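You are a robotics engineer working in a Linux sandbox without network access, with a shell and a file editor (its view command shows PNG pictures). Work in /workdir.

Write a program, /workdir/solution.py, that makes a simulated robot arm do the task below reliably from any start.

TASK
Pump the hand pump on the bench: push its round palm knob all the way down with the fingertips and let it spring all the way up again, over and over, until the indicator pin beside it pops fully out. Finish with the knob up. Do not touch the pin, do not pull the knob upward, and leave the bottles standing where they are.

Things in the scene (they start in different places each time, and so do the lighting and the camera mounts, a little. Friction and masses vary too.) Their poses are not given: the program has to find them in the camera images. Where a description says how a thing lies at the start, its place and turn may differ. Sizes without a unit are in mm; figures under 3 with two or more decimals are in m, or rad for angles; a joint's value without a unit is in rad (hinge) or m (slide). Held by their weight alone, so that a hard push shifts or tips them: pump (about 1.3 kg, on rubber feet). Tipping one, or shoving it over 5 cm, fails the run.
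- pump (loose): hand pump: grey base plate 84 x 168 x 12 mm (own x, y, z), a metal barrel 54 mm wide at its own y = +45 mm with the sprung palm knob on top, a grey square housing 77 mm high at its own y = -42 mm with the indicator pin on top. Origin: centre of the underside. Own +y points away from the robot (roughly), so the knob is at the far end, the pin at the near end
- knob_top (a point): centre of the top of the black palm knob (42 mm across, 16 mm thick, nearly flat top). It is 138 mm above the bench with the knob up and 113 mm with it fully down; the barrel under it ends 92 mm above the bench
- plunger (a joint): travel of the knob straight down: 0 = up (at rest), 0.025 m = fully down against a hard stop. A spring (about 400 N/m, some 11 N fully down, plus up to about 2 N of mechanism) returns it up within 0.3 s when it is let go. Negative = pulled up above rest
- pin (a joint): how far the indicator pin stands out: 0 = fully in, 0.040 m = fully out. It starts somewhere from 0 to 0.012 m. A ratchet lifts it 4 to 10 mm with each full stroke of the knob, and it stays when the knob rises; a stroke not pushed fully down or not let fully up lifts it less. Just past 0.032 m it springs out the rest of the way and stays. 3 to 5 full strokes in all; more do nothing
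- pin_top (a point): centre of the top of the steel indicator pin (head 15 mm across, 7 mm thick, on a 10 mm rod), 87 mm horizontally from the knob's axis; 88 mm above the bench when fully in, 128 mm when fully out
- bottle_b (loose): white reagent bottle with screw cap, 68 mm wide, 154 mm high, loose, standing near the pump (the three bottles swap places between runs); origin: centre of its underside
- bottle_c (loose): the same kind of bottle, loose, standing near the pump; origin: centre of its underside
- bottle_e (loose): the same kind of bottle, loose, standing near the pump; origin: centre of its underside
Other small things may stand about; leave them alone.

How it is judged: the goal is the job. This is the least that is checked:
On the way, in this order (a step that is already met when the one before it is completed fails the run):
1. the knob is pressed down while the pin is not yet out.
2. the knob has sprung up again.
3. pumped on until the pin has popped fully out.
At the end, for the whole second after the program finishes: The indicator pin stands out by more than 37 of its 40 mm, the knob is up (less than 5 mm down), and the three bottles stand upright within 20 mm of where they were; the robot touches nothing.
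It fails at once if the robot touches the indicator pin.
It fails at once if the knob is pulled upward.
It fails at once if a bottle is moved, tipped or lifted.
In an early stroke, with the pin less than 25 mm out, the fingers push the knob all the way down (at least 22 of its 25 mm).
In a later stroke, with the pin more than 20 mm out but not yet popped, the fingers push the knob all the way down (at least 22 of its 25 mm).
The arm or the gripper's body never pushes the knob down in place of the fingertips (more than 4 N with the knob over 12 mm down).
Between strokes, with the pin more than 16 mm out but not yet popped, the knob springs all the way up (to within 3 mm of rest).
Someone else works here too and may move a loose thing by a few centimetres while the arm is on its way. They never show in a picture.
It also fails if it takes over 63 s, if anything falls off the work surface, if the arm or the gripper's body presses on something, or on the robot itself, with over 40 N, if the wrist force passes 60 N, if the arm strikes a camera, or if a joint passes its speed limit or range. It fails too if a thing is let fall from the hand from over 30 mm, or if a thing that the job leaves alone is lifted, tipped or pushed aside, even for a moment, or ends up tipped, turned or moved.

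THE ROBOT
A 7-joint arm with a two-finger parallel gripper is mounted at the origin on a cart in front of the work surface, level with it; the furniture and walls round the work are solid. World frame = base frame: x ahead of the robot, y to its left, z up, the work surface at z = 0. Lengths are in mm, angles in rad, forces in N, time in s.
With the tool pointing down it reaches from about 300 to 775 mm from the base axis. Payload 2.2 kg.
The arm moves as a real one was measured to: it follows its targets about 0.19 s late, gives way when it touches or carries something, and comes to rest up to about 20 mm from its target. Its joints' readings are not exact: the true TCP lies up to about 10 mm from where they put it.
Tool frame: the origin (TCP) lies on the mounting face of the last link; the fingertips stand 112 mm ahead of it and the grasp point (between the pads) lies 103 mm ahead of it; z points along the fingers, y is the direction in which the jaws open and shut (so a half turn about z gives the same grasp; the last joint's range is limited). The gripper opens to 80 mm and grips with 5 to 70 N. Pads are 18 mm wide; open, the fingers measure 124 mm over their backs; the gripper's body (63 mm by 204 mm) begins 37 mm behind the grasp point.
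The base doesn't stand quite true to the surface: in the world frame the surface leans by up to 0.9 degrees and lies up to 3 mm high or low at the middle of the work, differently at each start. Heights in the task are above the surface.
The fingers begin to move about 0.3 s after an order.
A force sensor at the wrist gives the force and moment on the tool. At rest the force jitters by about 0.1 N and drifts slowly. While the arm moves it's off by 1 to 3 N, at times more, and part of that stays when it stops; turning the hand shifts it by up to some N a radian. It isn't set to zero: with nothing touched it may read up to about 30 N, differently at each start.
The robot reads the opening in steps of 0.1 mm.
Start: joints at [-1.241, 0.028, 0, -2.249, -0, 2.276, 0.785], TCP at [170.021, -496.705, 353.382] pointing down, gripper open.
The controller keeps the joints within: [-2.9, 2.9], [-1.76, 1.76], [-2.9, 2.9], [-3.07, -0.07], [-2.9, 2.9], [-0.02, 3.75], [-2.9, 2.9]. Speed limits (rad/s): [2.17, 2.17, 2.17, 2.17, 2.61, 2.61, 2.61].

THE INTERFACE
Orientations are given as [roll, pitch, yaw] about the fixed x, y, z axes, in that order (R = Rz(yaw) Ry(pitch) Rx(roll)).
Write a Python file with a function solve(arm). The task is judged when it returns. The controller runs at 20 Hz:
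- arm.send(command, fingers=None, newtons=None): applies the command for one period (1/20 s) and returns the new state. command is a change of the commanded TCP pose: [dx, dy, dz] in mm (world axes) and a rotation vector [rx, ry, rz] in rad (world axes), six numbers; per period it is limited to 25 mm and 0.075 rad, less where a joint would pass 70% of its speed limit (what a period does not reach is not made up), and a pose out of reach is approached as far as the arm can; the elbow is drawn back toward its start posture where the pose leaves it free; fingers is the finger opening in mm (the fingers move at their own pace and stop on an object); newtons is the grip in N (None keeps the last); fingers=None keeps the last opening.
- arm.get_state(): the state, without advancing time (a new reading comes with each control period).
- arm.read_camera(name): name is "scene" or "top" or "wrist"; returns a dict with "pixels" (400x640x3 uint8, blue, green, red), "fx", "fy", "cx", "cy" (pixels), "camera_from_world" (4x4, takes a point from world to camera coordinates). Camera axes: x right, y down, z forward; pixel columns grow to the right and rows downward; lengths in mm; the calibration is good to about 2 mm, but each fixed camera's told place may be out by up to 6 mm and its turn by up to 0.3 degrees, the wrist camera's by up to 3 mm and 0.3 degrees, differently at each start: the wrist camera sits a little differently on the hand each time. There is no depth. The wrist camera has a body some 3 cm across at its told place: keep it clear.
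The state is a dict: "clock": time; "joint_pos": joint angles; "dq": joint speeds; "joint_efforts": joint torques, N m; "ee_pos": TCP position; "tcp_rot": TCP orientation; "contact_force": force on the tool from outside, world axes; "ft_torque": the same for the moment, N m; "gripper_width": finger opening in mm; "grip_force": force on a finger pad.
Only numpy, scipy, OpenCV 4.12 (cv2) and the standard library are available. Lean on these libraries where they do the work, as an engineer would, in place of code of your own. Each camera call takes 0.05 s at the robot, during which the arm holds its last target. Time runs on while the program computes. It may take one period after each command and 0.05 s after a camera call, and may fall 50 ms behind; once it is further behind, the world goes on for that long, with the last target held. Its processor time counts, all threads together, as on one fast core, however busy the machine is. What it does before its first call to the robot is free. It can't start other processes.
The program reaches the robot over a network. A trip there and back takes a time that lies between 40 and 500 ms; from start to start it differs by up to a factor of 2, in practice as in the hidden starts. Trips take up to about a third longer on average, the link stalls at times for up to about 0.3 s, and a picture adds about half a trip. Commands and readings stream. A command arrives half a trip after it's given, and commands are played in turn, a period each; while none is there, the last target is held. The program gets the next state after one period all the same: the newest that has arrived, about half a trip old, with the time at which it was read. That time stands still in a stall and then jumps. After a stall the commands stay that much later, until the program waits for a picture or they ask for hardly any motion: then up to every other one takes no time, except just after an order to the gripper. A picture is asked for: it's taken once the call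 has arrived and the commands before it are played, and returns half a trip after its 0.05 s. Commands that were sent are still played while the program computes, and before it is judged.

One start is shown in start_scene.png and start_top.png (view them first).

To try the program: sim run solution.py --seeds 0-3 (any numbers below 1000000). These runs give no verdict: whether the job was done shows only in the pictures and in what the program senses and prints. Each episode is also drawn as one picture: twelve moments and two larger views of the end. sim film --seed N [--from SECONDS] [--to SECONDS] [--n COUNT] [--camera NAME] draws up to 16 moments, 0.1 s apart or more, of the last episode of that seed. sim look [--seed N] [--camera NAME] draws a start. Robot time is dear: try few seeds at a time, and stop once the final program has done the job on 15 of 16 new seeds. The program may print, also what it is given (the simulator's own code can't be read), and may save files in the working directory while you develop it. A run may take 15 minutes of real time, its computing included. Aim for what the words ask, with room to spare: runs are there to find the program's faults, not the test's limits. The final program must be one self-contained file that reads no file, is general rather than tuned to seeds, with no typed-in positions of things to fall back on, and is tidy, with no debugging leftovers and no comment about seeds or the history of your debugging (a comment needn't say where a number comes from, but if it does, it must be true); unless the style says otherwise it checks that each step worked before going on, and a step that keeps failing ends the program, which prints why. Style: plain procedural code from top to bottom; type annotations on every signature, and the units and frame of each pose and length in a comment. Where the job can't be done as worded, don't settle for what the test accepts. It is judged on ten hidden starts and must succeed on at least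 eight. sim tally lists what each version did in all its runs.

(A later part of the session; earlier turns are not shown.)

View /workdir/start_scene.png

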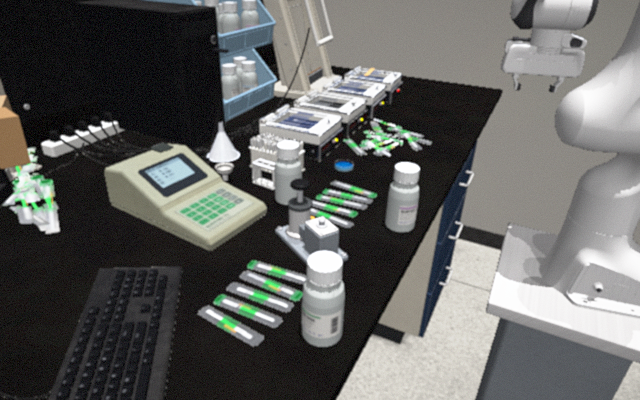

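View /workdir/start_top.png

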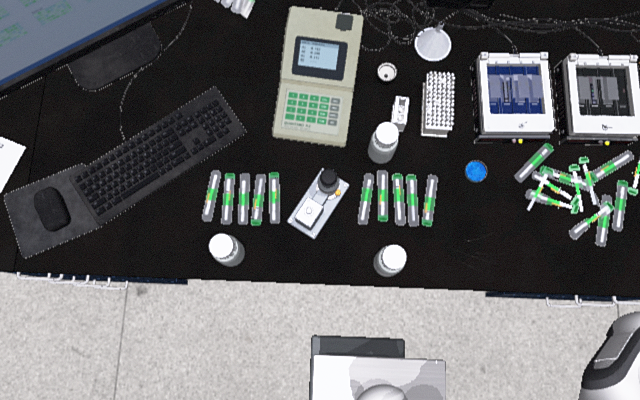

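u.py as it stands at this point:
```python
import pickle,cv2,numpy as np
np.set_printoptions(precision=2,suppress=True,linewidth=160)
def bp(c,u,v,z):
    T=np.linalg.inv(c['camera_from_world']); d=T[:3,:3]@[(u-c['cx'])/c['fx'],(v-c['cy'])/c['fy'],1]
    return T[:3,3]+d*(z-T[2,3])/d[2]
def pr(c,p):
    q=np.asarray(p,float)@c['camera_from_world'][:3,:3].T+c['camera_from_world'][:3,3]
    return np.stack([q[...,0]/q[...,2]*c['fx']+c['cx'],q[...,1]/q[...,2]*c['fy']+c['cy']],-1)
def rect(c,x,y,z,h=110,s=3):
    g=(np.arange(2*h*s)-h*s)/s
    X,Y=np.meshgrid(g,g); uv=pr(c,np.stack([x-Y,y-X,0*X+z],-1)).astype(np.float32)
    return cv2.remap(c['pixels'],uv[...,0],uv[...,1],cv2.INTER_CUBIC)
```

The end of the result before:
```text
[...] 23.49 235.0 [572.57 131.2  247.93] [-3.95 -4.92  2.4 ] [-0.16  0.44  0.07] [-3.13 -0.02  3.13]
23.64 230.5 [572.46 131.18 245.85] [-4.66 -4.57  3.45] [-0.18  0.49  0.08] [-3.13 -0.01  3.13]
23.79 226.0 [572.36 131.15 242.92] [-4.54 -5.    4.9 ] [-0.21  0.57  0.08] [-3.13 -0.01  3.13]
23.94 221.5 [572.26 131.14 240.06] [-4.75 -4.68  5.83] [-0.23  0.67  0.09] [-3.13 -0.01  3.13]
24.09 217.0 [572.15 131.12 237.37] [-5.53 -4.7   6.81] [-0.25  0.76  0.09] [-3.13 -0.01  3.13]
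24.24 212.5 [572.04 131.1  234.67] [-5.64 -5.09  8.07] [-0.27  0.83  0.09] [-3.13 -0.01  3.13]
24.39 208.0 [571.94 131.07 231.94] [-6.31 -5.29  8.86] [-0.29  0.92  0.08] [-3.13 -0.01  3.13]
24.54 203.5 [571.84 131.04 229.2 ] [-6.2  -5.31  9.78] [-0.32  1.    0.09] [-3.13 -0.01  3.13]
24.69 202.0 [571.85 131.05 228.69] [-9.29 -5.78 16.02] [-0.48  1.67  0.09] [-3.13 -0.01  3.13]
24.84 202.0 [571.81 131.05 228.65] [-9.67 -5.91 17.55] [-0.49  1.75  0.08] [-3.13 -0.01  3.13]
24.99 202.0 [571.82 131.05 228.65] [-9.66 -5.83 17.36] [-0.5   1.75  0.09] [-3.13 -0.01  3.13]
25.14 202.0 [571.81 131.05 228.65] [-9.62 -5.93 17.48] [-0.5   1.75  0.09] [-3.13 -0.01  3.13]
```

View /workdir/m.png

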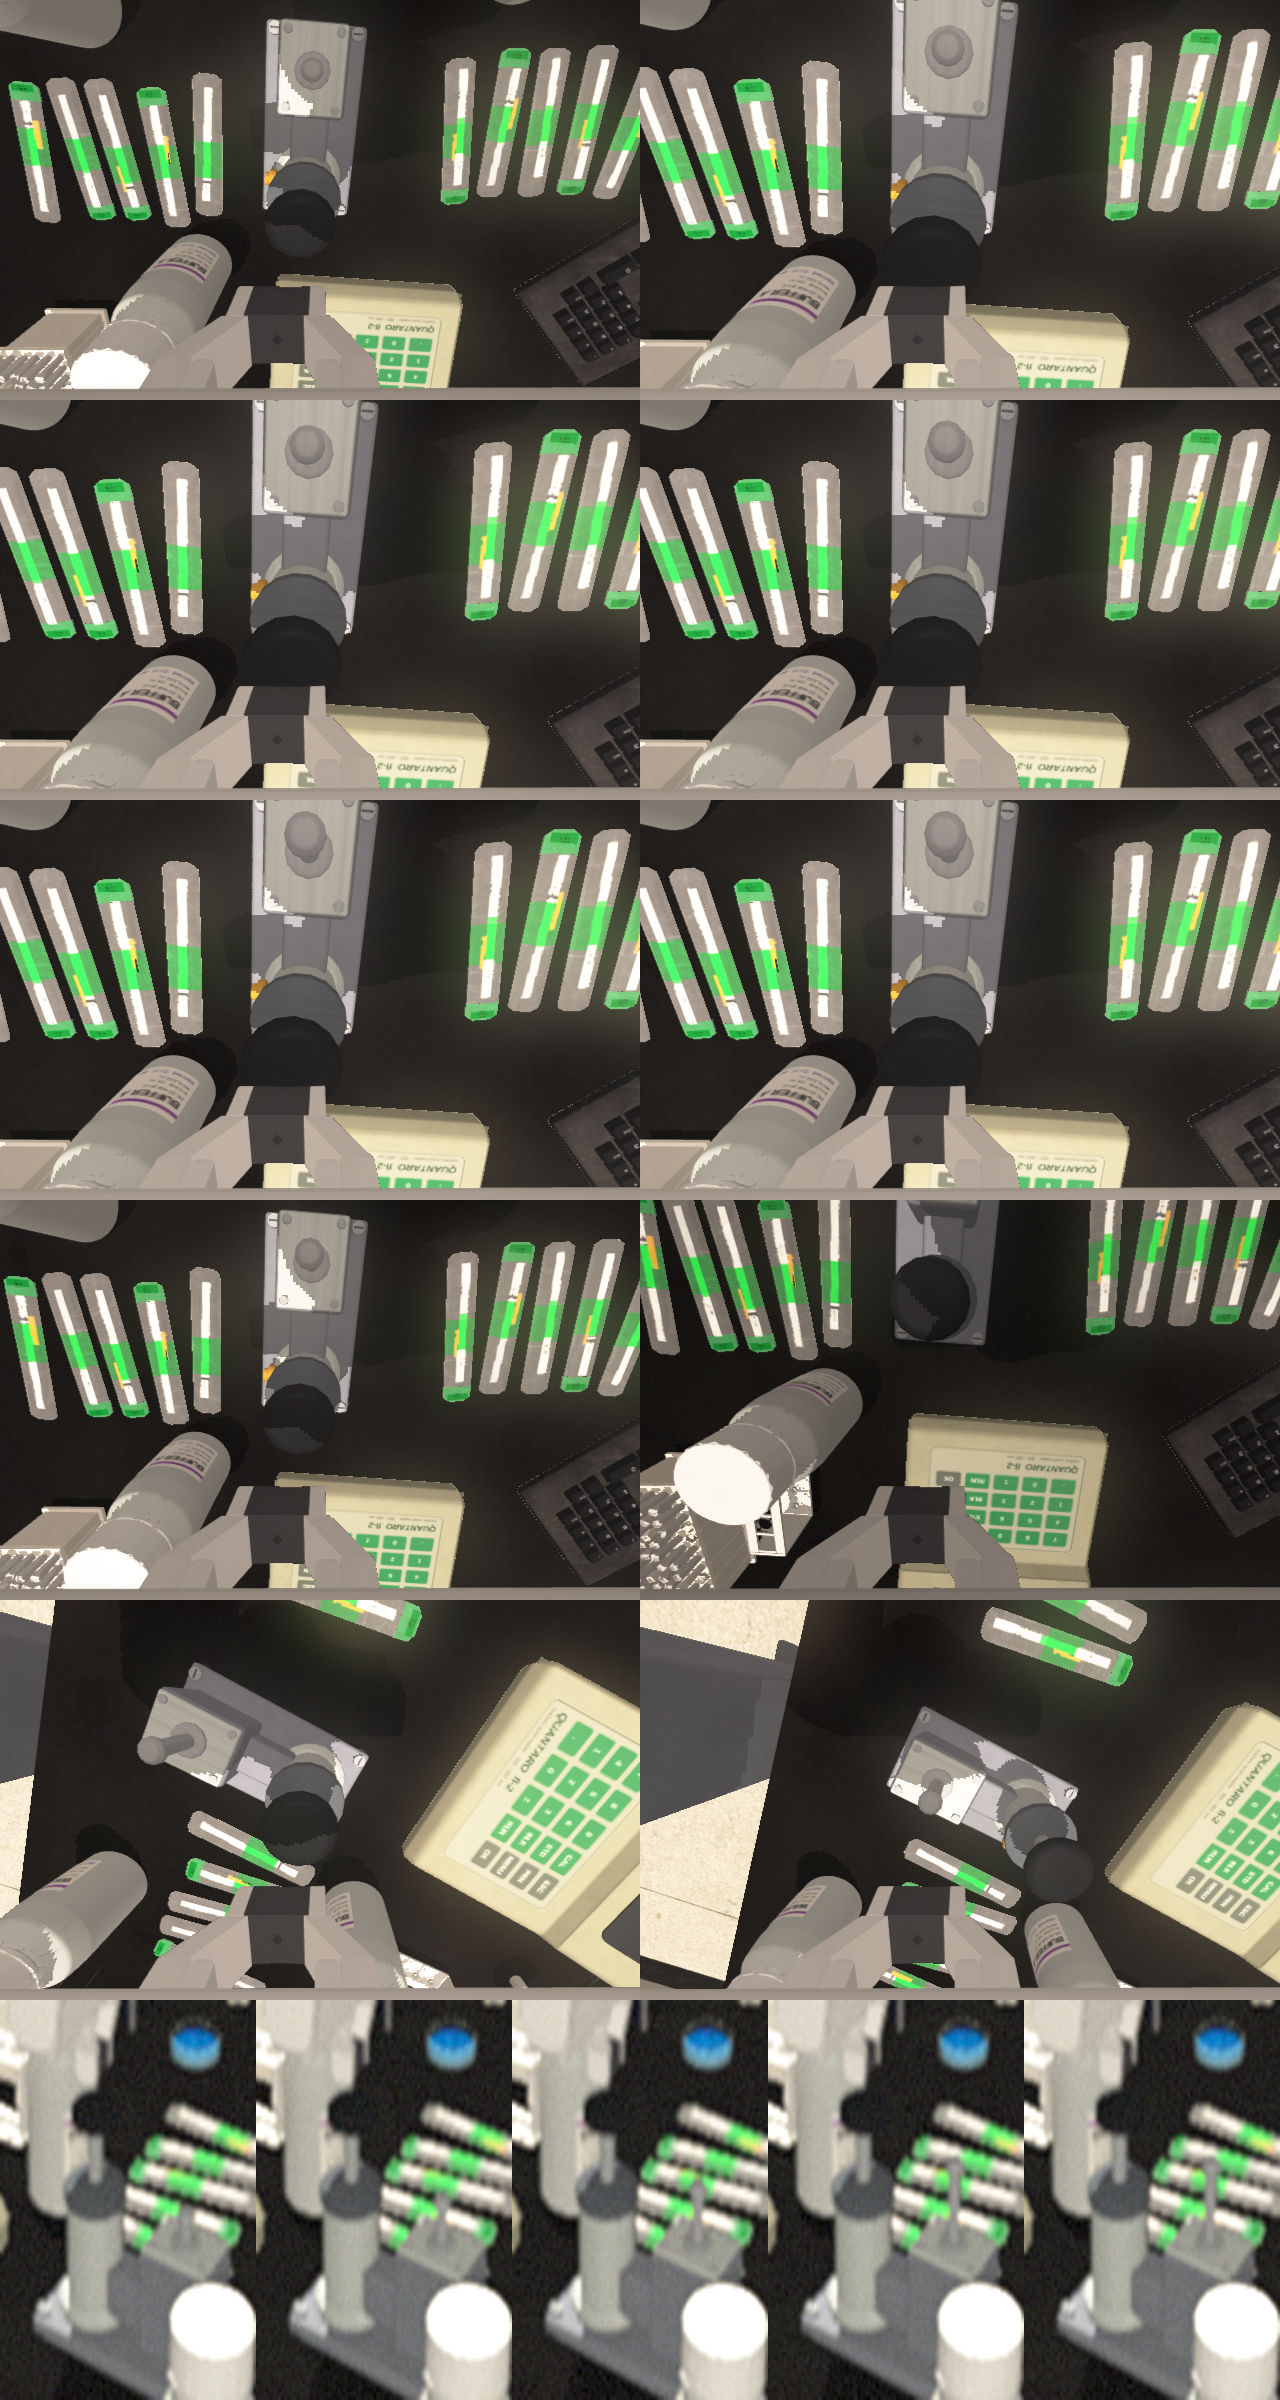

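```bash
cd /workdir; python3 -c "
from u import *
L,P=pickle.load(open('d/p2.pkl','rb'))
W=[p[1] for p in P if p[0]=='wrist']
a=cv2.resize(W[8]['pixels'][50:290,120:390],None,fx=4,fy=4,interpolation=cv2.INTER_CUBIC)
b=cv2.resize(W[9]['pixels'][90:330,230:470],None,fx=4,fy=4,interpolation=cv2.INTER_CUBIC)
g=lambda x:(255*(x/255.)**.6).astype('u1')
top=g(np.hstack([a,b]))
r=np.hstack([rect(W[9],488,136,80,h=68,s=5),rect(W[0],488,136,80,h=68,s=5),rect(P[0][1],650,30,154,h=68,s=5)])
cv2.imwrite('m.png',np.vstack([top,r]))
"
```

View /workdir/m.png

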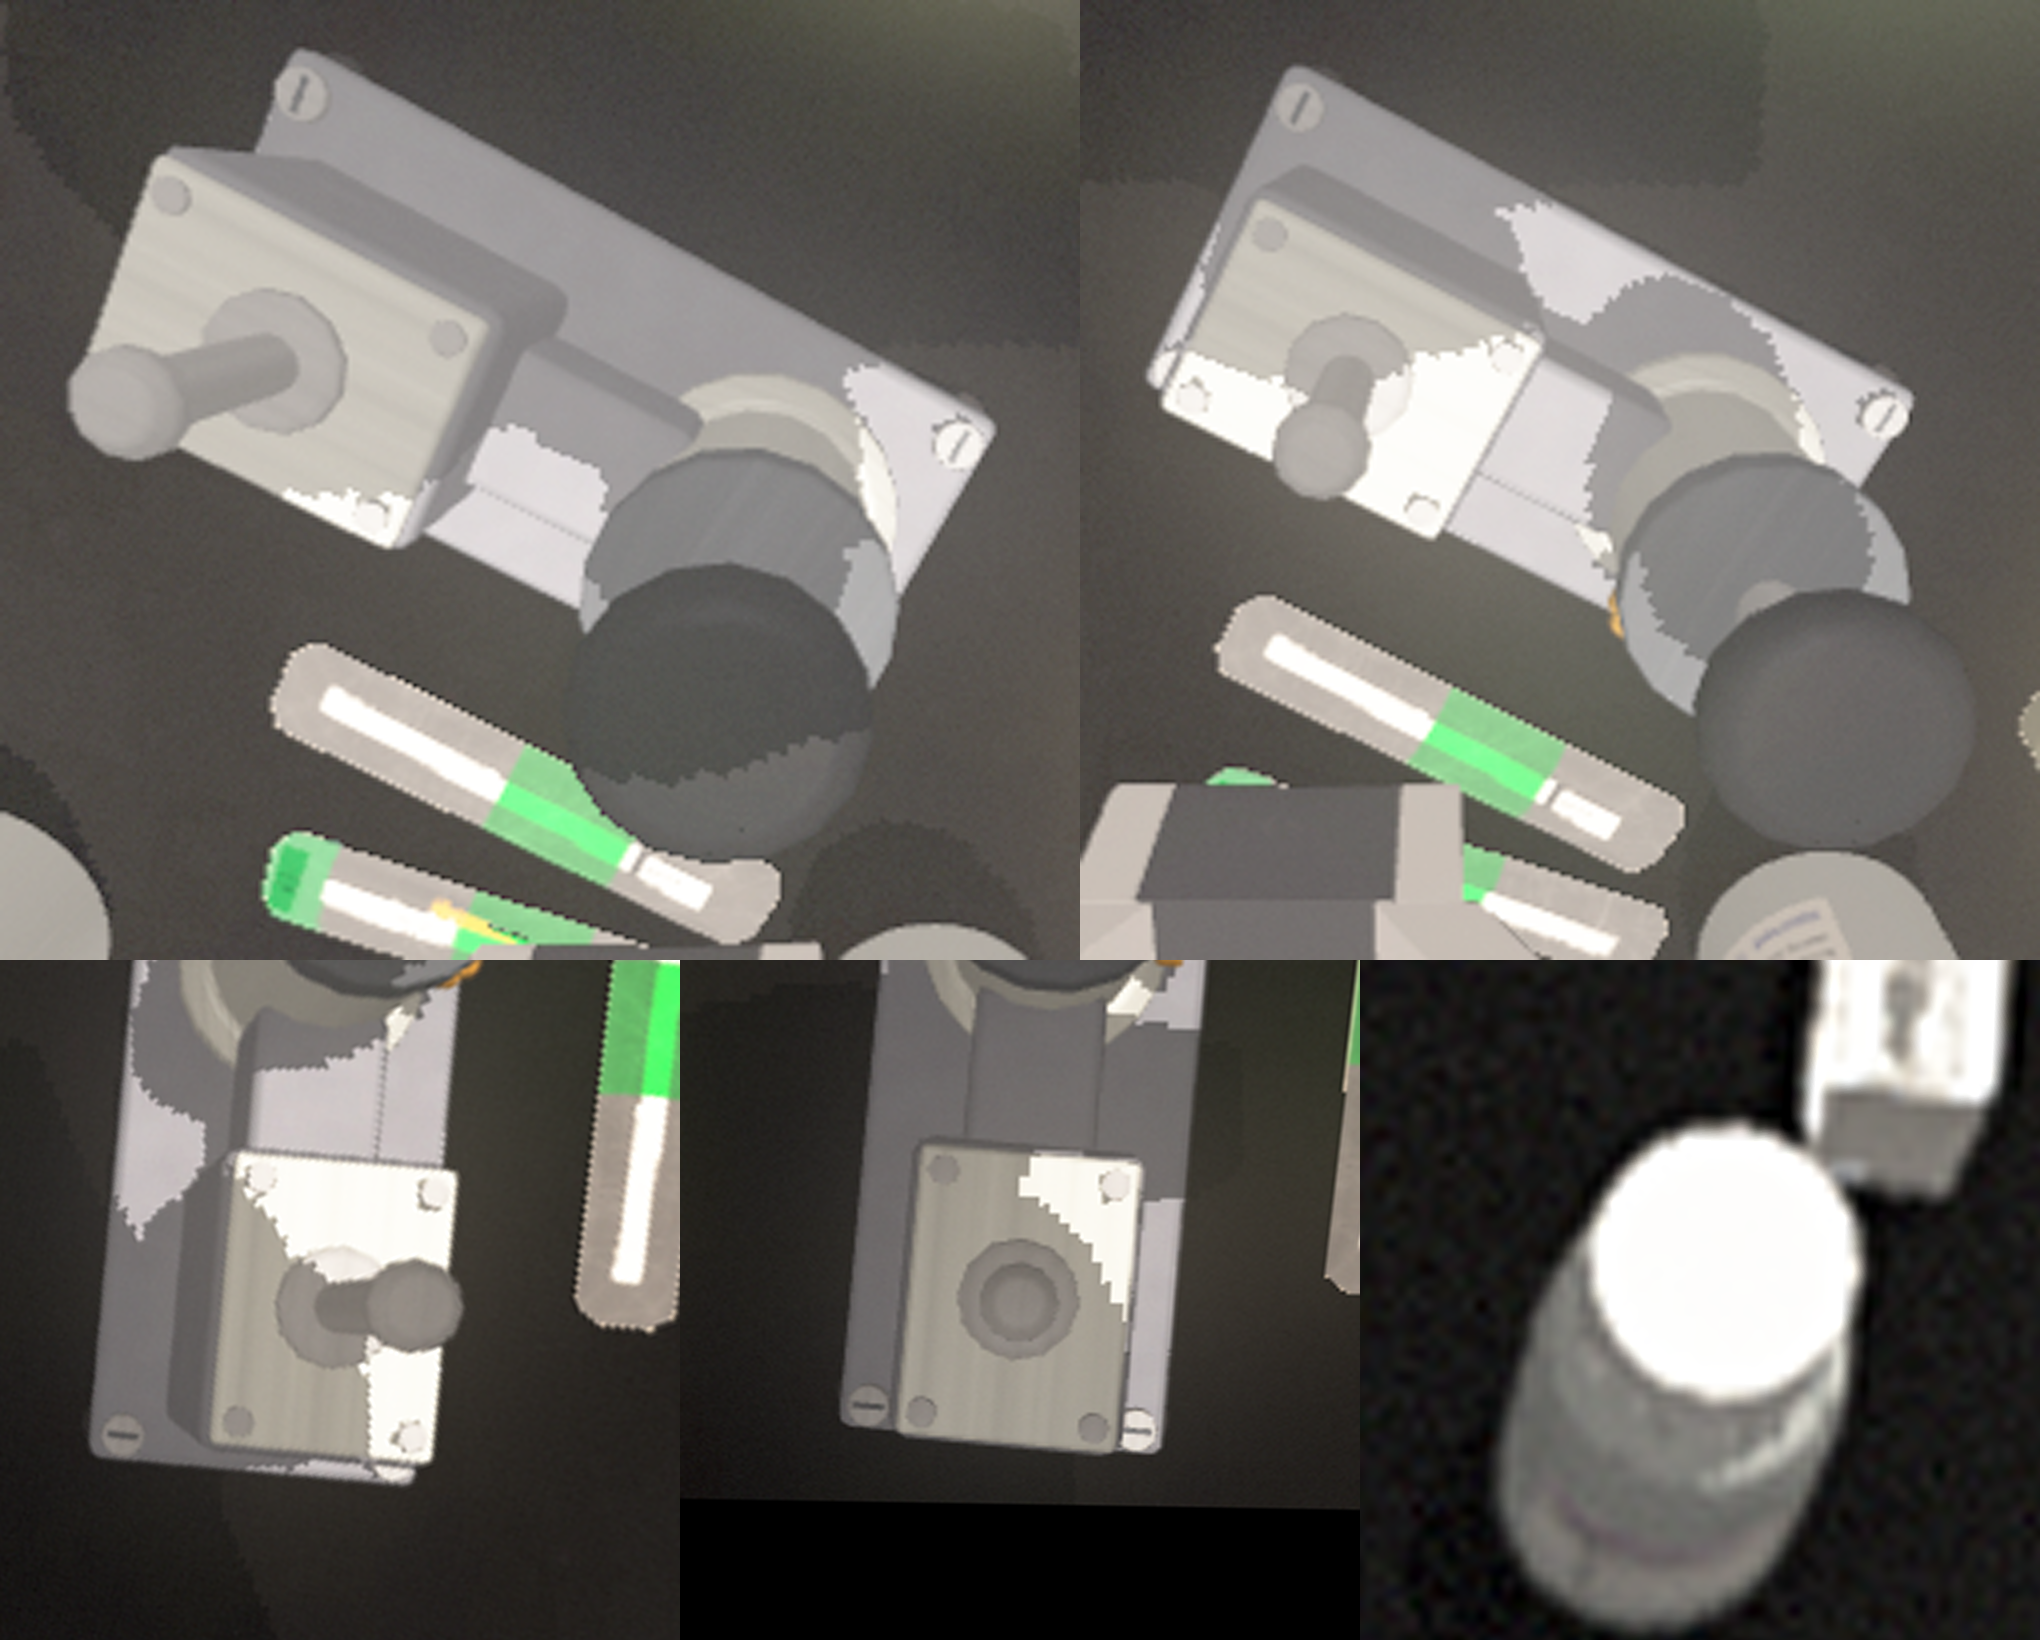

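```bash
cd /workdir; cat > solution.py <<'E'
"""Pump the hand pump with closed fingertips until its indicator pin pops out.

Lengths are in mm, angles in rad, forces in N, times in s. "World" is the robot's base frame.
Pump frame: origin at the centre of the underside, x from the pin toward the knob, z up.
A pump pose is [x, y, z, heading]: that origin and the direction of that x axis, world frame.
A hand pose is [x, y, z, yaw]: the TCP in the world frame, with the fingers pointing down.
"""
from typing import Any

import cv2
import numpy as np
from scipy.ndimage import map_coordinates, maximum_filter
from scipy.optimize import least_squares
from scipy.spatial.transform import Rotation

# Pump: mm, pump frame.
PLATE_HALF, PLATE_Z = (84.0, 42.0), 12.0
LID_HALF, LID_Z = (29.0, 22.0), 77.0            # top of the pin's housing
BARREL_RADIUS, BARREL_Z = 27.0, 92.0
KNOB_X, KNOB_RADIUS, KNOB_TOP, KNOB_RIM_Z = 45.0, 21.0, 138.0, 129.0
PIN_X, PIN_RADIUS, PIN_RIM_Z = -42.0, 7.5, 84.5  # rim of the head with the pin fully in
TRAVEL = 25.0                                   # of the knob
PIN_POPPED = 36.0                               # the pin rests either below 32 or at 40
# Bottles: mm above the bench and from their own axis.
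CAP_RADIUS, CAP_Z = 26.0, 154.0

# Hand: mm, tool frame.
FINGERTIP = 112.0
BODY_HALF = (31.5, 102.0)
# Heights of the fingertips above the knob's top, mm.
SURVEY_HEIGHT, HOVER_HEIGHT = 120.0, 28.0

PERIOD = 0.05                                   # s
STOP_FORCE = 16.5                               # N; spring and mechanism give 13 at most
PRESS_FORCE = 19.0                              # N, aimed for at the hard stop
ABORT_FORCE = 35.0                              # N
ARM_STIFFNESS = 0.9                             # N per mm of target offset, roughly
DRAW_BACK = 0.25                                # mm toward the base per mm of press offset
LAST_STROKE_TIME = 51.0                         # s; no stroke is begun later than this


class StepFailed(Exception):
    """A step did not work; the message says why."""


# ---------------------------------------------------------------- geometry

def to_world(pump: np.ndarray, points: np.ndarray) -> np.ndarray:
    """Pump-frame points (mm) in the world frame (mm)."""
    c, s = np.cos(pump[3]), np.sin(pump[3])
    return points @ np.array([[c, s, 0.0], [-s, c, 0.0], [0.0, 0.0, 1.0]]) + pump[:3]


def knob_top(pump: np.ndarray) -> np.ndarray:
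    """Centre of the knob's top at rest: mm, world frame."""
    return to_world(pump, np.array([KNOB_X, 0.0, KNOB_TOP]))


def project(shot: dict, points: np.ndarray) -> np.ndarray:
    """World points (mm) as pixels (column, row)."""
    pose = np.asarray(shot["camera_from_world"])
    seen = points @ pose[:3, :3].T + pose[:3, 3]
    return seen[..., :2] / seen[..., 2:] * [shot["fx"], shot["fy"]] + [shot["cx"], shot["cy"]]


def circle(x: float, radius: float, z: float, count: int) -> np.ndarray:
    """Level circle about (x, 0, z), mm: rows of [point, outward normal]."""
    angle = np.linspace(0.0, 2 * np.pi, count, endpoint=False)
    normal = np.column_stack([np.cos(angle), np.sin(angle), np.zeros(count)])
    return np.hstack([[x, 0.0, z] + radius * normal, normal])


def rectangle(x: float, half: tuple[float, float], z: float, spacing: float) -> np.ndarray:
    """Level rectangle about (x, 0, z), mm, without its corners: rows of [point, outward normal]."""
    rows = []
    for side in (-1.0, 1.0):
        rows += [[x + side * half[0], t, z, side, 0, 0] for t in np.arange(4 - half[1], half[1] - 3, spacing)]
        rows += [[x + t, side * half[1], z, 0, side, 0] for t in np.arange(4 - half[0], half[0] - 3, spacing)]
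    return np.array(rows)


def pump_outlines() -> list[np.ndarray]:
    """Plate, lid and knob outlines (mm, pump frame), with normals toward the darker side."""
    return [rectangle(0.0, PLATE_HALF, PLATE_Z, 4.0),
            rectangle(PIN_X, LID_HALF, LID_Z, 2.0),
            circle(KNOB_X, KNOB_RADIUS, KNOB_RIM_Z, 40) * [1, 1, 1, -1, -1, 1]]


def unhidden(shot: dict, pump: np.ndarray, points: np.ndarray) -> np.ndarray:
    """Which pump-frame points (mm) are in the picture and not behind the lid, barrel or knob."""
    eye = np.linalg.inv(shot["camera_from_world"])[:3, 3] - pump[:3]
    eye = to_world(np.array([0.0, 0.0, 0.0, -pump[3]]), eye)
    pixel = project(shot, to_world(pump, points))
    clear = np.all((pixel > 4) & (pixel < np.array(shot["pixels"].shape[1::-1]) - 5), axis=1)
    for z, radius in ((LID_Z / 2, 0.0), (LID_Z, 0.0), (BARREL_Z / 2, BARREL_RADIUS),
                      (BARREL_Z, BARREL_RADIUS), (KNOB_RIM_Z, KNOB_RADIUS)):
        x, y, _ = (points + (eye - points) * (z - points[:, 2:]) / (eye[2] - points[:, 2:])).T
        if radius:
            inside = np.hypot(x - KNOB_X, y) < radius + 2
        else:
            inside = (abs(x - PIN_X) < LID_HALF[0] + 2) & (abs(y) < LID_HALF[1] + 2)
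        clear &= ~(inside & (points[:, 2] < z))
    return clear


# ---------------------------------------------------------------- vision

def brightness(shot: dict) -> np.ndarray:
    """Log grey levels, in which an edge is about as strong in shadow as in light."""
    return np.log(cv2.cvtColor(shot["pixels"], cv2.COLOR_BGR2GRAY).astype(np.float32) + 25.0)


def darkening(image: np.ndarray, blur: float, knee: float) -> np.ndarray:
    """Per pixel, a vector (column, row) toward the darker side; its length saturates at 1."""
    smooth = cv2.GaussianBlur(image, (0, 0), blur)
    slope = np.dstack([cv2.Sobel(smooth, cv2.CV_32F, 1, 0), cv2.Sobel(smooth, cv2.CV_32F, 0, 1)]) / -8
    return slope / np.sqrt((slope ** 2).sum(axis=2, keepdims=True) + knee ** 2)


def outline_scores(shot: dict, outlines: list[np.ndarray], headings: np.ndarray,
                   centre: np.ndarray, reach: float) -> tuple[np.ndarray, np.ndarray]:
    """Match level outlines at every place within reach (mm) of centre (mm, world x and y).

    Returns the scores [heading, row, column], at most 1, and the places [row, column] (mm, world).
    """
    cell = 2.0
    border = int(max(np.linalg.norm(o[:, :2], axis=1).max() for o in outlines) / cell) + 2
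    steps = cell * np.arange(-int(reach / cell) - border, int(reach / cell) + border + 1)
    places = np.dstack(np.meshgrid(centre[0] + steps, centre[1] + steps))
    size = len(steps) - 2 * border
    image = brightness(shot)
    scores = np.zeros((len(headings), size, size), np.float32)
    for outline in outlines:
        plane = np.dstack([places, np.full(places.shape[:2], outline[0, 2])])
        plan = cv2.remap(image, project(shot, plane).astype(np.float32), None,
                         cv2.INTER_LINEAR, borderMode=cv2.BORDER_REPLICATE)
        edges = darkening(plan, 1.3, 0.06)
        for score, heading in zip(scores, headings):
            turn = np.array([0.0, 0.0, 0.0, heading])
            column, row, _ = np.rint(to_world(turn, outline[:, :3]) / cell + border).astype(int).T
            template = np.zeros((2 * border + 1, 2 * border + 1, 2), np.float32)
            np.add.at(template, (row, column), to_world(turn, outline[:, 3:])[:, :2])
            score += cv2.matchTemplate(edges, template, cv2.TM_CCORR)
    return scores / sum(map(len, outlines)), places[border:-border, border:-border]


def search_pump(shot: dict, centre: np.ndarray, reach: float) -> np.ndarray:
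    """Best pump pose with its origin within reach (mm) of centre (mm, world x and y)."""
    headings = np.linspace(-0.9, 0.9, 25)
    scores, places = outline_scores(shot, pump_outlines(), headings, centre, reach)
    turn, row, column = np.unravel_index(scores.argmax(), scores.shape)
    return np.array([*places[row, column], 0.0, headings[turn]])


def fit_pump(shot: dict, pump: np.ndarray) -> tuple[np.ndarray, float]:
    """Refine a pump pose on a wrist picture; also gives the share of its outline that was found."""
    model = np.vstack(pump_outlines())
    image = cv2.GaussianBlur(brightness(shot), (0, 0), 0.8)
    for span in (9.0, 5.0, 3.0, 3.0):                      # pixels searched either side
        seen = model[unhidden(shot, pump, model[:, :3])]
        if len(seen) < len(model) / 3:
            return pump, 0.0
        points = seen[:, :3]
        pixel = project(shot, to_world(pump, points))
        along = project(shot, to_world(pump, points + np.cross(seen[:, 3:], [0, 0, 1]))) - pixel
        normal = along[:, ::-1] * [1, -1] / np.linalg.norm(along, axis=1, keepdims=True)
        offsets = np.arange(-span, span + 0.1, 0.25)
        probes = pixel[:, None] + offsets[:, None] * normal[:, None]
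        profile = map_coordinates(image, [probes[..., 1], probes[..., 0]], order=1, mode="nearest")
        drop = profile[:, :-4] - profile[:, 4:]            # over one pixel
        found = drop.max(axis=1) > 0.04
        if found.sum() < len(model) / 5:
            return pump, 0.0
        edge = pixel + offsets[2:-2][drop.argmax(axis=1), None] * normal

        def misses(pose: np.ndarray) -> np.ndarray:
            return ((project(shot, to_world(pose, points)) - edge) * normal).sum(axis=1)[found]

        fit = least_squares(misses, pump, loss="cauchy", f_scale=span / 4, x_scale=[1, 1, 1, 0.01])
        pump = fit.x
    return pump, float((abs(fit.fun) < 1.5).sum() / len(seen))


def find_bottles(shot: dict, centre: np.ndarray) -> np.ndarray:
    """Bottle caps within 260 mm of centre; both in mm, world x and y."""
    scores, places = outline_scores(shot, [circle(0.0, CAP_RADIUS, CAP_Z, 60)], np.zeros(1), centre, 260.0)
    return places[(scores[0] == maximum_filter(scores[0], 25)) & (scores[0] > 0.7)]


def rim_height(shot: dict, pump: np.ndarray, rim: np.ndarray, lifts: np.ndarray) -> tuple[float, float]:
    """The lift (mm) at which a circle (mm, pump frame) best lies on edges, and that match, 0 to 1."""
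    edges = darkening(brightness(shot), 0.8, 0.012)
    nudges = [[x, y, 0.0] for x in (-0.7, 0.0, 0.7) for y in (-0.7, 0.0, 0.7)]
    points = rim[:, :3] + np.array(nudges)[:, None] + lifts[:, None, None, None] * [0, 0, 1]
    pixel = project(shot, to_world(pump, points))
    along = project(shot, to_world(pump, points + np.cross(rim[:, 3:], [0, 0, 1]))) - pixel
    along /= np.linalg.norm(along, axis=-1, keepdims=True)
    right, down = (map_coordinates(edges[..., k], [pixel[..., 1], pixel[..., 0]], order=1) for k in (0, 1))
    across = right * along[..., 1] - down * along[..., 0]
    match = (across ** 4).mean(axis=2).max(axis=1)
    return float(lifts[match.argmax()]), float(match.max())
E
cat > t1.py <<'E'
from u import *
from solution import *
import time
L,P=pickle.load(open('d/p2.pkl','rb')); P1=pickle.load(open('d/p1.pkl','rb'))[1]
top=P[0][1]
t=time.time();p0=search_pump(top,np.array([520.,0]),300);print(p0,knob_top(p0),time.time()-t, fit_pump(top,p0))
print(find_bottles(top,knob_top(p0)[:2]))
out=[]
for n,c,s in P+P1:
    if n!='wrist':continue
    t=time.time();p=search_pump(c,p0[:2],80);t1=time.time();q,f=fit_pump(c,p);t2=time.time()
    pin=rim_height(c,q,circle(PIN_X,PIN_RADIUS,PIN_RIM_Z,48),np.arange(-2,45,.5))
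    kn=rim_height(c,q,circle(KNOB_X,KNOB_RADIUS,KNOB_RIM_Z,48),np.arange(-28,8,.5))
    print(p,q,knob_top(q),round(f,2),np.array([*pin,*kn]),np.array([t1-t,t2-t1,time.time()-t2]),find_bottles(c,knob_top(q)[:2]).ravel())
    im=cv2.resize(c['pixels'][:330,110:440],None,fx=2,fy=2)
    m=np.vstack(pump_outlines())[:,:3]; m=np.vstack([m[unhidden(c,q,m)],circle(PIN_X,PIN_RADIUS,PIN_RIM_Z+pin[0],24)[:,:3]])
    for u,v in (project(c,to_world(q,m))-[110,0]+.5)*2-.5: cv2.circle(im,(int(round(u)),int(round(v))),1,(0,0,255),-1)
    out.append(im)
out=[out[i] for i in (0,1,8,9,10,14)]
cv2.imwrite('m.png',np.vstack([np.hstack(out[:3]),np.hstack(out[3:])]))
E
python3 t1.py
```

View /workdir/m.png

```text
[518.   148.     0.    -0.08] [562.87 144.63 138.  ] 0.9427917003631592 (array([515.95, 148.21,   8.41,  -0.1 ]), 0.9375)
[[414.87 -37.37]
 [820.87  18.63]
 [656.87  24.63]
 [390.87 318.63]]
[530.   132.     0.    -0.08] [530.03 132.2    3.99  -0.1 ] [574.82 127.87 141.99] 0.82 [7.5  0.78 3.   0.73] [0.25 0.03 0.05] [492.82 139.87]
[530.   130.     0.    -0.08] [529.65 133.12   3.44  -0.1 ] [574.44 128.75 141.44] 0.79 [7.   0.74 0.   0.34] [0.25 0.03 0.05] []
[530.   130.     0.    -0.08] [529.61 133.11   3.42  -0.1 ] [574.4  128.74 141.42] 0.8 [20.    0.82  0.    0.35] [0.26 0.03 0.05] []
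[530.   130.     0.    -0.08] [529.66 133.12   3.54  -0.1 ] [574.45 128.77 141.54] 0.77 [28.5   0.88  0.5   0.34] [0.26 0.04 0.04] []
[530.   130.     0.    -0.08] [529.64 133.12   3.53  -0.1 ] [574.43 128.75 141.53] 0.78 [41.5   0.77  0.5   0.35] [0.29 0.04 0.05] []
[530.   130.     0.    -0.08] [529.66 133.13   3.55  -0.1 ] [574.45 128.76 141.55] 0.77 [41.5   0.76  0.5   0.33] [0.25 0.03 0.05] []
[530.   132.     0.    -0.08] [530.04 132.31   4.26  -0.1 ] [574.83 128.03 142.26] 0.81 [38.    0.86  3.5   0.7 ] [0.27 0.03 0.05] [496.83 140.03]
[530.   128.     0.    -0.08] [530.12 130.19   3.42  -0.09] [574.96 126.32 141.42] 0.75 [-2.    0.    0.    0.85] [0.24 0.03 0.04] [674.96   4.32]
[528.   130.     0.    -0.08] [528.   132.31   5.08  -0.09] [572.8  128.05 143.08] 0.81 [40.5   0.77  4.    0.73] [0.25 0.03 0.05] []
[528.   132.     0.    -0.08] [528.45 133.77   4.86  -0.09] [573.25 129.58 142.86] 0.83 [36.5   0.8   3.5   0.55] [0.25 0.03 0.05] [489.25 165.58]
[530.   132.     0.    -0.08] [531.35 131.44   2.77  -0.1 ] [576.14 127.1  140.77] 0.86 [7.5  0.66 2.   0.85] [0.27 0.03 0.05] [676.14   5.1  486.14 143.1 ]
[530.   132.     0.    -0.08] [530.25 132.65   4.29  -0.1 ] [575.04 128.29 142.29] 0.79 [-2.    0.79  3.    0.76] [0.24 0.05 0.05] [487.04 146.29]
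[530.   132.     0.    -0.08] [529.76 133.33   4.47  -0.1 ] [574.55 128.97 142.47] 0.83 [0.   0.76 1.5  0.52] [0.25 0.04 0.05] []
[530.   132.     0.    -0.08] [529.98 132.88   4.7   -0.1 ] [574.77 128.52 142.7 ] 0.83 [-2.    0.79  4.    0.75] [0.28 0.03 0.05] [488.77 146.52]
[528.   130.     0.    -0.08] [528.68 132.61   5.24  -0.09] [573.48 128.39 143.24] 0.82 [3.   0.6  3.5  0.71] [0.24 0.03 0.05] [511.48 166.39]
```

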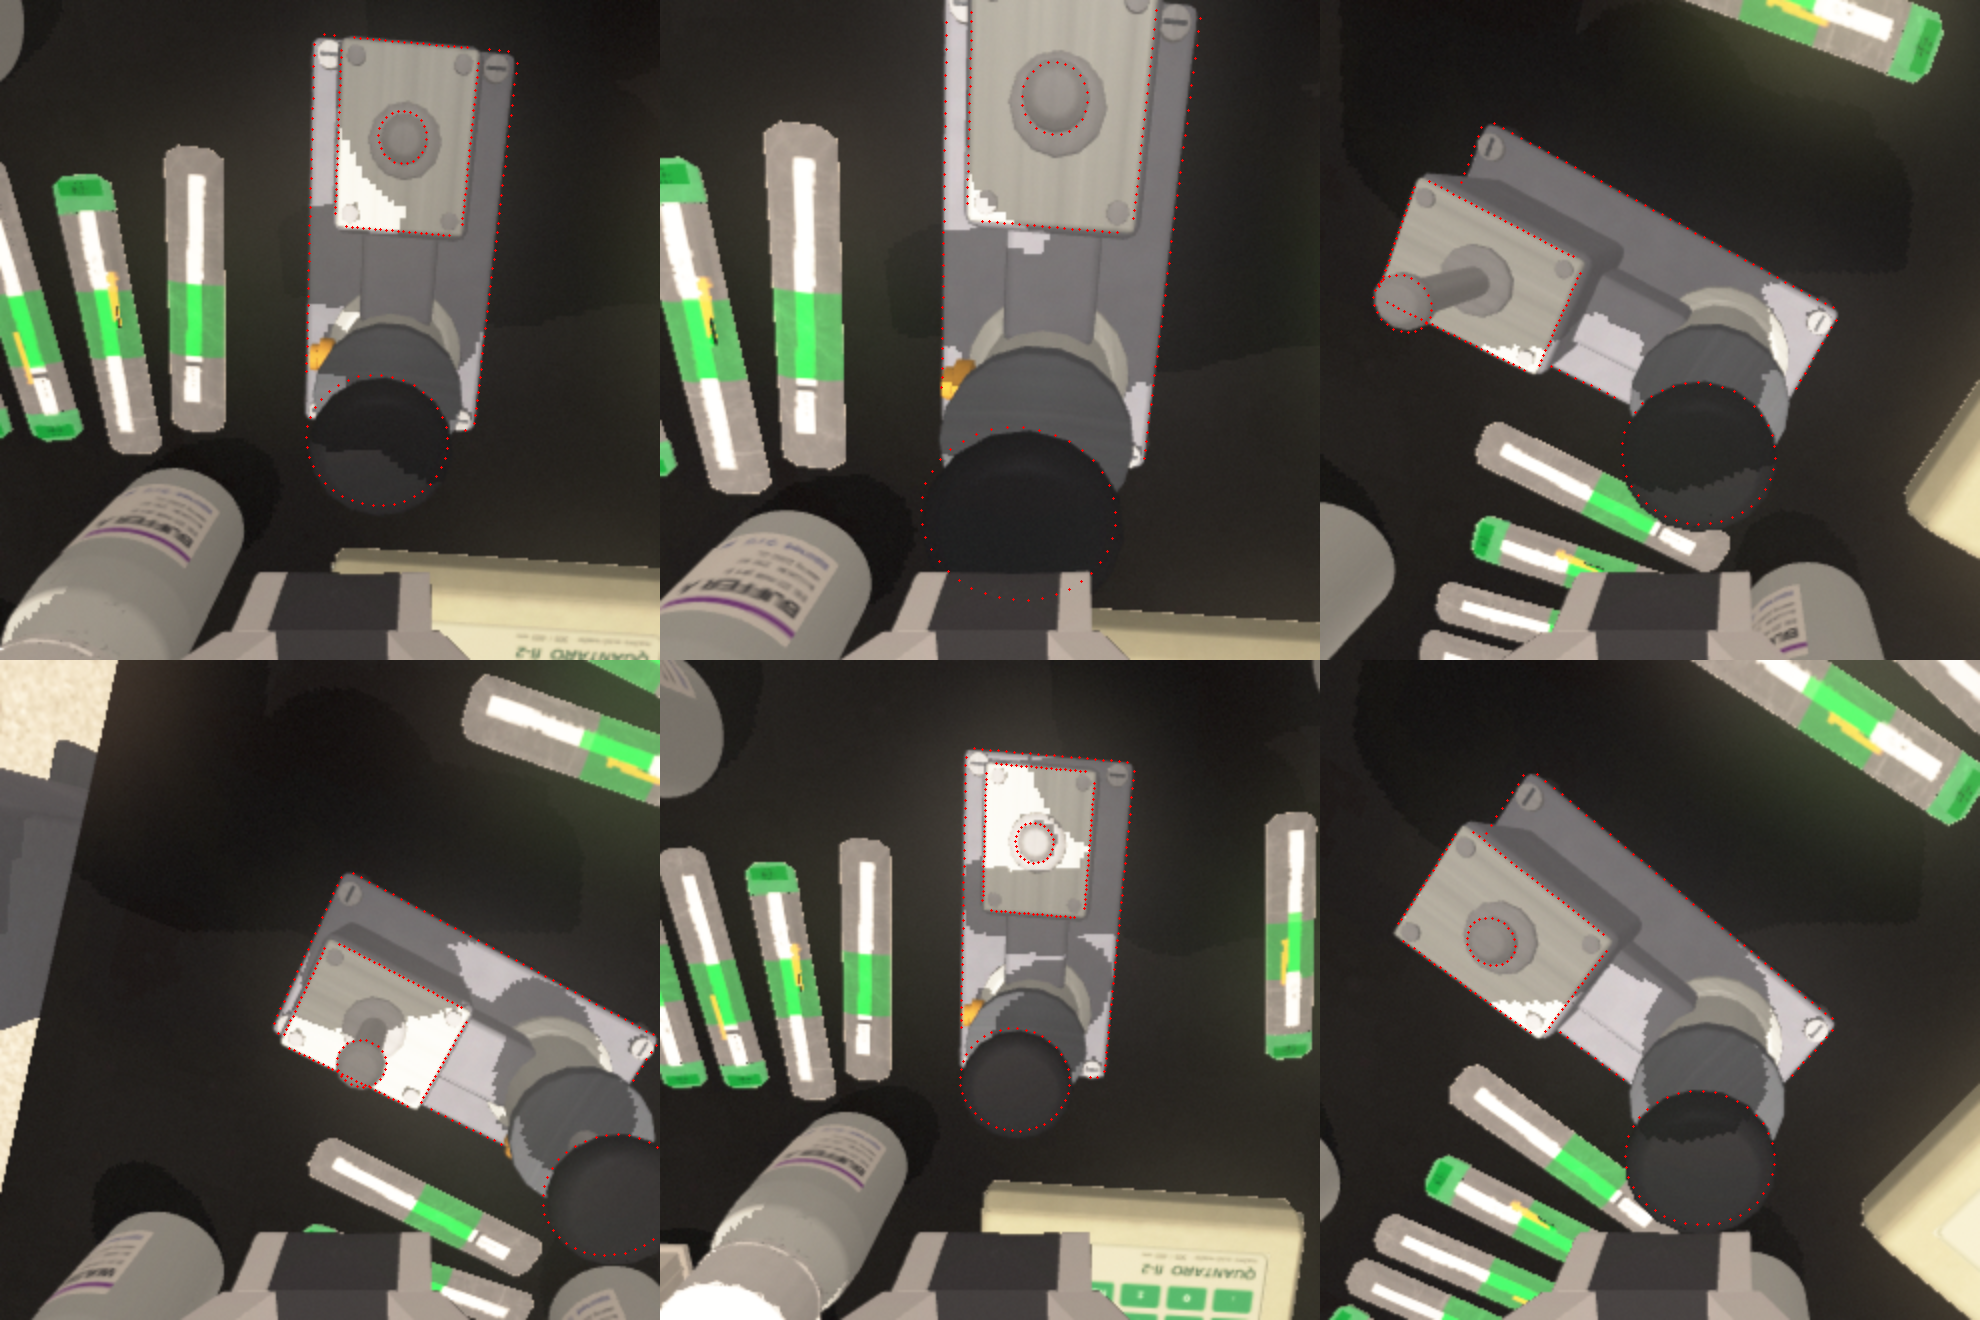

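```bash
cd /workdir; python3 - <<'E'
s=open('solution.py').read()
s=s.replace("PLATE_HALF, PLATE_Z = (84.0, 42.0), 12.0","PLATE_HALF, PLATE_Z = (84.0, 42.0), 10.0       # just under the rounded top edge")
s=s.replace("138.0, 129.0","138.0, 131.0")
s=s.replace('''STOP_FORCE = 16.5 ''','''STOP_FORCE = 17.0 ''').replace("PRESS_FORCE = 19.0","PRESS_FORCE = 20.0").replace("ARM_STIFFNESS = 0.9","ARM_STIFFNESS = 0.8")
s=s.replace('''def find_bottles(shot: dict, centre: np.ndarray) -> np.ndarray:
    """Bottle caps within 260 mm of centre; both in mm, world x and y."""
    scores, places = outline_scores(shot, [circle(0.0, CAP_RADIUS, CAP_Z, 60)], np.zeros(1), centre, 260.0)
    return places[(scores[0] == maximum_filter(scores[0], 25)) & (scores[0] > 0.7)]
''','''def find_bottles(shot: dict, pump: np.ndarray) -> np.ndarray:
    """Bottle caps around the pump: mm, world x and y."""
    scores, places = outline_scores(shot, [circle(0.0, CAP_RADIUS, CAP_Z, 60)], np.zeros(1), pump[:2], 260.0)
    caps = places[(scores[0] == maximum_filter(scores[0], 25)) & (scores[0] > 0.7)]
    return caps[box_distance(caps, pump[:2], pump[3], PLATE_HALF) > 15.0]   # not the pump's own lid
''')
s=s.replace('''def circle(x''','''def box_distance(places: np.ndarray, centre: np.ndarray, yaw: float, half: tuple[float, float]) -> np.ndarray:
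    """Distances (mm) of places from a rectangle turned by yaw about centre; all mm, world x and y."""
    c, s = np.cos(yaw), np.sin(yaw)
    return np.linalg.norm(np.maximum(abs((places - centre) @ np.array([[c, -s], [s, c]])) - half, 0.0), axis=1)


def fingertips(state: dict) -> np.ndarray:
    """Where the arm's readings put the fingertips: mm, world frame."""
    return state["ee_pos"] + Rotation.from_euler("xyz", state["tcp_rot"]).apply([0.0, 0.0, FINGERTIP])


def circle(x''',1)
s+='''

def choose_yaw(pump: np.ndarray, bottles: np.ndarray) -> float:
    """Hand yaw (world) that keeps its body from the bottles (mm, world) and shows the pin aslant."""
    slants = np.linspace(0.9, 1.55, 14)                    # from the knob-to-pin line to the camera's side
    yaws = pump[3] + np.pi - slants
    gaps = np.array([box_distance(bottles, knob_top(pump)[:2], yaw, BODY_HALF).min(initial=np.inf)
                     for yaw in yaws]) - CAP_RADIUS
    best = np.argmax(np.minimum(gaps, 70.0) - 15.0 * abs(slants - 1.25))
    if gaps[best] < 5.0:
        raise StepFailed("a bottle stands too close to the knob for the hand")
    return float(yaws[best])


# ---------------------------------------------------------------- motion
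# `target` is the commanded hand pose; follow() keeps it up to date in place.

def follow(arm: Any, target: np.ndarray, waypoints: list[np.ndarray], speed: float,
           tare: np.ndarray | None = None) -> None:
    """Ease through hand poses at a mean speed (mm/s); given a tare (N, world), stop on a high force."""
    path = np.vstack([target, *waypoints])
    legs = np.linalg.norm(np.diff(path, axis=0) * [1, 1, 1, 200], axis=1)   # 1 rad counts as 200 mm
    length = np.concatenate([[0.0], np.cumsum(legs)])
    for u in np.linspace(0.0, 1.0, int(length[-1] / speed / PERIOD) + 5)[1:]:
        pose = np.array([np.interp(length[-1] * u * u * (3 - 2 * u), length, axis) for axis in path.T])
        step = pose - target
        state = arm.send([*step[:3], 0.0, 0.0, step[3]])
        target[:] = pose
        if tare is not None and np.linalg.norm(state["contact_force"] - tare) > ABORT_FORCE:
            raise StepFailed("the hand met more force than the pump needs")


def settle(arm: Any) -> tuple[dict, dict]:
    """Wrist picture and state with the arm at rest: the picture waits for all commands under way."""
    for _ in range(10):
        arm.send([0.0] * 6)
    return arm.read_camera("wrist"), arm.get_state()


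def swing_to(arm: Any, target: np.ndarray, goal: np.ndarray) -> None:
    """Go to a hand pose on an arc about the base, high over the bench."""
    radius = np.linspace(np.hypot(*target[:2]), np.hypot(*goal[:2]), 20)
    bearing = np.linspace(np.arctan2(target[1], target[0]), np.arctan2(goal[1], goal[0]), 20)
    arc = np.column_stack([radius * np.cos(bearing), radius * np.sin(bearing),
                           np.linspace(target[2:], goal[2:], 20)])
    follow(arm, target, list(arc[1:]), 260.0)


def hover_at(arm: Any, target: np.ndarray, goal: np.ndarray, tare: np.ndarray) -> None:
    """Come straight down onto a hand pose, so that joint friction leaves the offset it leaves in a stroke."""
    follow(arm, target, [goal + [0, 0, 40, 0], goal], 110.0, tare)


# ---------------------------------------------------------------- steps of the job

def locate_from_above(arm: Any) -> tuple[np.ndarray, np.ndarray]:
    """Rough pump pose and bottle places (mm, world) from the top camera, anywhere ahead within reach."""
    for _ in range(3):
        shot = arm.read_camera("top")
        pump = search_pump(shot, np.array([540.0, 0.0]), 280.0)
        if fit_pump(shot, pump)[1] > 0.55:
            return pump, find_bottles(shot, pump)
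    raise StepFailed("the top camera does not show the pump")


def look(arm: Any, pump: np.ndarray) -> tuple[np.ndarray, dict, dict]:
    """Pump pose from the wrist camera, sought around a guess, with the picture and the arm's state."""
    for _ in range(3):
        shot, state = settle(arm)
        fitted, share = fit_pump(shot, pump)
        if share < 0.55 or np.linalg.norm(fitted[:2] - pump[:2]) > 4.0:
            fitted, share = fit_pump(shot, search_pump(shot, pump[:2], 90.0))
        if share >= 0.5 and abs(fitted[2]) < 25.0:
            return fitted, shot, state
    raise StepFailed("the wrist camera does not show the pump")


def line_up(arm: Any, target: np.ndarray, pump: np.ndarray,
            bottles: np.ndarray) -> tuple[np.ndarray, dict, dict]:
    """Check that the closed fingers hang over the raised knob, and mend it if not. Returns as look()."""
    for _ in range(4):
        pump, shot, state = look(arm, pump)
        miss = knob_top(pump) + [0, 0, HOVER_HEIGHT] - fingertips(state)    # mm, world
        knob_lift, _ = rim_height(shot, pump, circle(KNOB_X, KNOB_RADIUS, KNOB_RIM_Z, 48),
                                  np.arange(-TRAVEL - 2, 5.0, 0.5))
        if np.linalg.norm(miss[:2]) > 5.0 or abs(miss[2]) > 13.0:
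            problem = "the fingers do not come to rest over the knob"
            goal = np.array([*(target[:3] + miss), choose_yaw(pump, bottles)])
            hover_at(arm, target, goal, state["contact_force"])
        elif state["gripper_width"] > 3.0:
            problem = "the fingers do not close"
        elif knob_lift < -5.0:
            problem = "the knob does not spring up"
        else:
            return pump, shot, state
    raise StepFailed(problem)


def stroke(arm: Any, target: np.ndarray, knob: np.ndarray, state: dict, push: np.ndarray) -> np.ndarray:
    """Press the knob (its top: mm, world) to its stop, and lift off it again.

    The arm gives way, so its target has to lie beyond the stop by `push` (mm, world).
    Returns that offset, corrected toward the wanted downward force and no sideways force.
    """
    tare = np.array(state["contact_force"])
    to_knob = np.append(knob - fingertips(state), 0.0)
    hover = target + to_knob * [1, 1, 0, 0]
    touch = target + to_knob
    stop = touch - [0, 0, TRAVEL, 0]
    waypoints = [touch]
    for _ in range(4):
        follow(arm, target, waypoints + [stop + np.append(push, 0.0)], 55.0, tare)
        _, state = settle(arm)
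        force = state["contact_force"] - tare
        depth = knob[2] - fingertips(state)[2]
        if depth > TRAVEL + 12.0:
            raise StepFailed("the fingers went past the knob")
        push = push + np.clip([*(force[:2] / SIDE_STIFFNESS), (force[2] - PRESS_FORCE) / ARM_STIFFNESS], -10, 10)
        if force[2] > STOP_FORCE and depth > TRAVEL - 10.0:
            print(f"pressed {depth:.1f} mm with {force[2]:.1f} N ({np.hypot(*force[:2]):.1f} N sideways)")
            follow(arm, target, [touch, hover], 90.0)
            return push
        waypoints = []
    raise StepFailed("the knob does not go down to its stop")


def pump_until_out(arm: Any, target: np.ndarray) -> None:
    """The job, from the start pose until the fingers hang over the knob with the pin out."""
    pump, bottles = locate_from_above(arm)

    # Survey with the wrist camera over the knob; the open fingers leave the bottles in view.
    yaw = choose_yaw(pump, bottles)
    camera_side = CAMERA_X * np.array([np.cos(yaw), np.sin(yaw), 0.0])
    swing_to(arm, target, np.array([*(knob_top(pump) - camera_side + [0, 0, SURVEY_HEIGHT + FINGERTIP]), yaw]))
    pump, shot, state = look(arm, pump)
    arm.send([0.0] * 6, fingers=0.0, newtons=20.0)
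    bottles = np.vstack([bottles, find_bottles(shot, pump)])

    goal = np.array([*(knob_top(pump) + [0, 0, HOVER_HEIGHT + FINGERTIP + SAG]), choose_yaw(pump, bottles)])
    hover_at(arm, target, goal, state["contact_force"])

    outward = goal[:2] / np.linalg.norm(goal[:2])
    push = -PRESS_FORCE / ARM_STIFFNESS * np.array([*(DRAW_BACK * outward), 1.0]) - [0, 0, SAG]
    for strokes in range(MAX_STROKES + 1):
        pump, shot, state = line_up(arm, target, pump, bottles)
        pin, match = rim_height(shot, pump, circle(PIN_X, PIN_RADIUS, PIN_RIM_Z, 48), np.arange(-2.0, 45.0, 0.5))
        print(f"after {strokes} strokes the pin stands {pin:.1f} mm out (match {match:.2f})")
        if strokes >= MIN_STROKES and pin > PIN_POPPED and match > 0.5:
            return
        if strokes == MAX_STROKES or state["clock"] > LAST_STROKE_TIME:
            raise StepFailed("the pin is still not seen to be out")
        push = stroke(arm, target, knob_top(pump), state, push)


def solve(arm: Any) -> None:
    """Pump until the pin is out, then lift the hand clear."""
    state = arm.get_state()
    target = np.array([*state["ee_pos"], state["tcp_rot"][2]])             # hand pose
    try:
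        pump_until_out(arm, target)
        print("done: the pin is out and the knob is up")
    except StepFailed as failure:
        print(f"stopped: {failure}")
    clear = np.maximum(target, [-np.inf, -np.inf, KNOB_TOP + FINGERTIP + 80.0, -np.inf])
    follow(arm, target, [clear], 100.0)
    settle(arm)
'''
s=s.replace("BODY_HALF = (31.5, 102.0)\n","BODY_HALF = (31.5, 102.0)\nCAMERA_X = 67.0                                 # the wrist camera sits this far out along x\n")
s=s.replace("DRAW_BACK =","SIDE_STIFFNESS = 2.0                            # N per mm, sideways\nSAG = 4.0                                       # mm that the hand rests below its target\nDRAW_BACK =")
s=s.replace("LAST_STROKE_TIME =","MIN_STROKES, MAX_STROKES = 3, 8\nLAST_STROKE_TIME =")
open('solution.py','w').write(s)
E
cat > wrap.txt <<'E'

import pickle as _pk
_solve=solve
class _Rec:
    def __init__(s,a): s.a=a; s.L=[]; s.P=[]; s.c=np.zeros(6)
    def get_state(s): return s.a.get_state()
    def send(s,c,**k):
        r=s.a.send(c,**k); s.c=s.c+c; s.L.append((s.c,r)); return r
    def read_camera(s,n):
        r=s.a.read_camera(n); s.P.append((n,r,s.a.get_state())); return r
def solve(arm):
    r=_Rec(arm)
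    try: _solve(r)
    finally:
        r.read_camera('scene')
        n='d/r_%08x.pkl'%(int(r.P[0][1]['pixels'].astype(np.int64).sum()))
        _pk.dump((r.L,r.P),open(n,'wb')); print(n)
E
cat solution.py wrap.txt > dev.py; sim run dev.py --seeds 2-3
```

```text
seed 2: ran (27.92 s, 0.65 s of it while the program computed)
  peaks (forces smoothed over 0.04 s; joint_speed as a share of its limit): {'wrist_N': 22.04, 'joint_speed': 0.24}
  printed:
    after 0 strokes the pin stands 9.0 mm out (match 0.60)
    pressed 26.0 mm with 20.5 N (6.4 N sideways)
    after 1 strokes the pin stands 15.5 mm out (match 0.62)
    pressed 25.9 mm with 21.5 N (4.7 N sideways)
    after 2 strokes the pin stands 25.5 mm out (match 0.65)
    pressed 26.2 mm with 20.5 N (3.6 N sideways)
    after 3 strokes the pin stands 31.5 mm out (match 0.85)
    pressed 26.3 mm with 19.6 N (2.7 N sideways)
    after 4 strokes the pin stands 42.0 mm out (match 0.93)
    done: the pin is out and the knob is up
    d/r_04831ffa.pkl
seed 3: ran (19.14 s, 0.7 s of it while the program computed)
  peaks (forces smoothed over 0.04 s; joint_speed as a share of its limit): {'wrist_N': 19.96, 'joint_speed': 0.26}
  printed:
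    after 0 strokes the pin stands 8.0 mm out (match 0.53)
    pressed 25.2 mm with 19.1 N (5.1 N sideways)
    stopped: the knob does not spring up
    d/r_04d1d758.pkl
seed 2 drawn, picture: /workdir/pics/film_5_2.png
seed 3 drawn, picture: /workdir/pics/film_5_3.png
2 run
```

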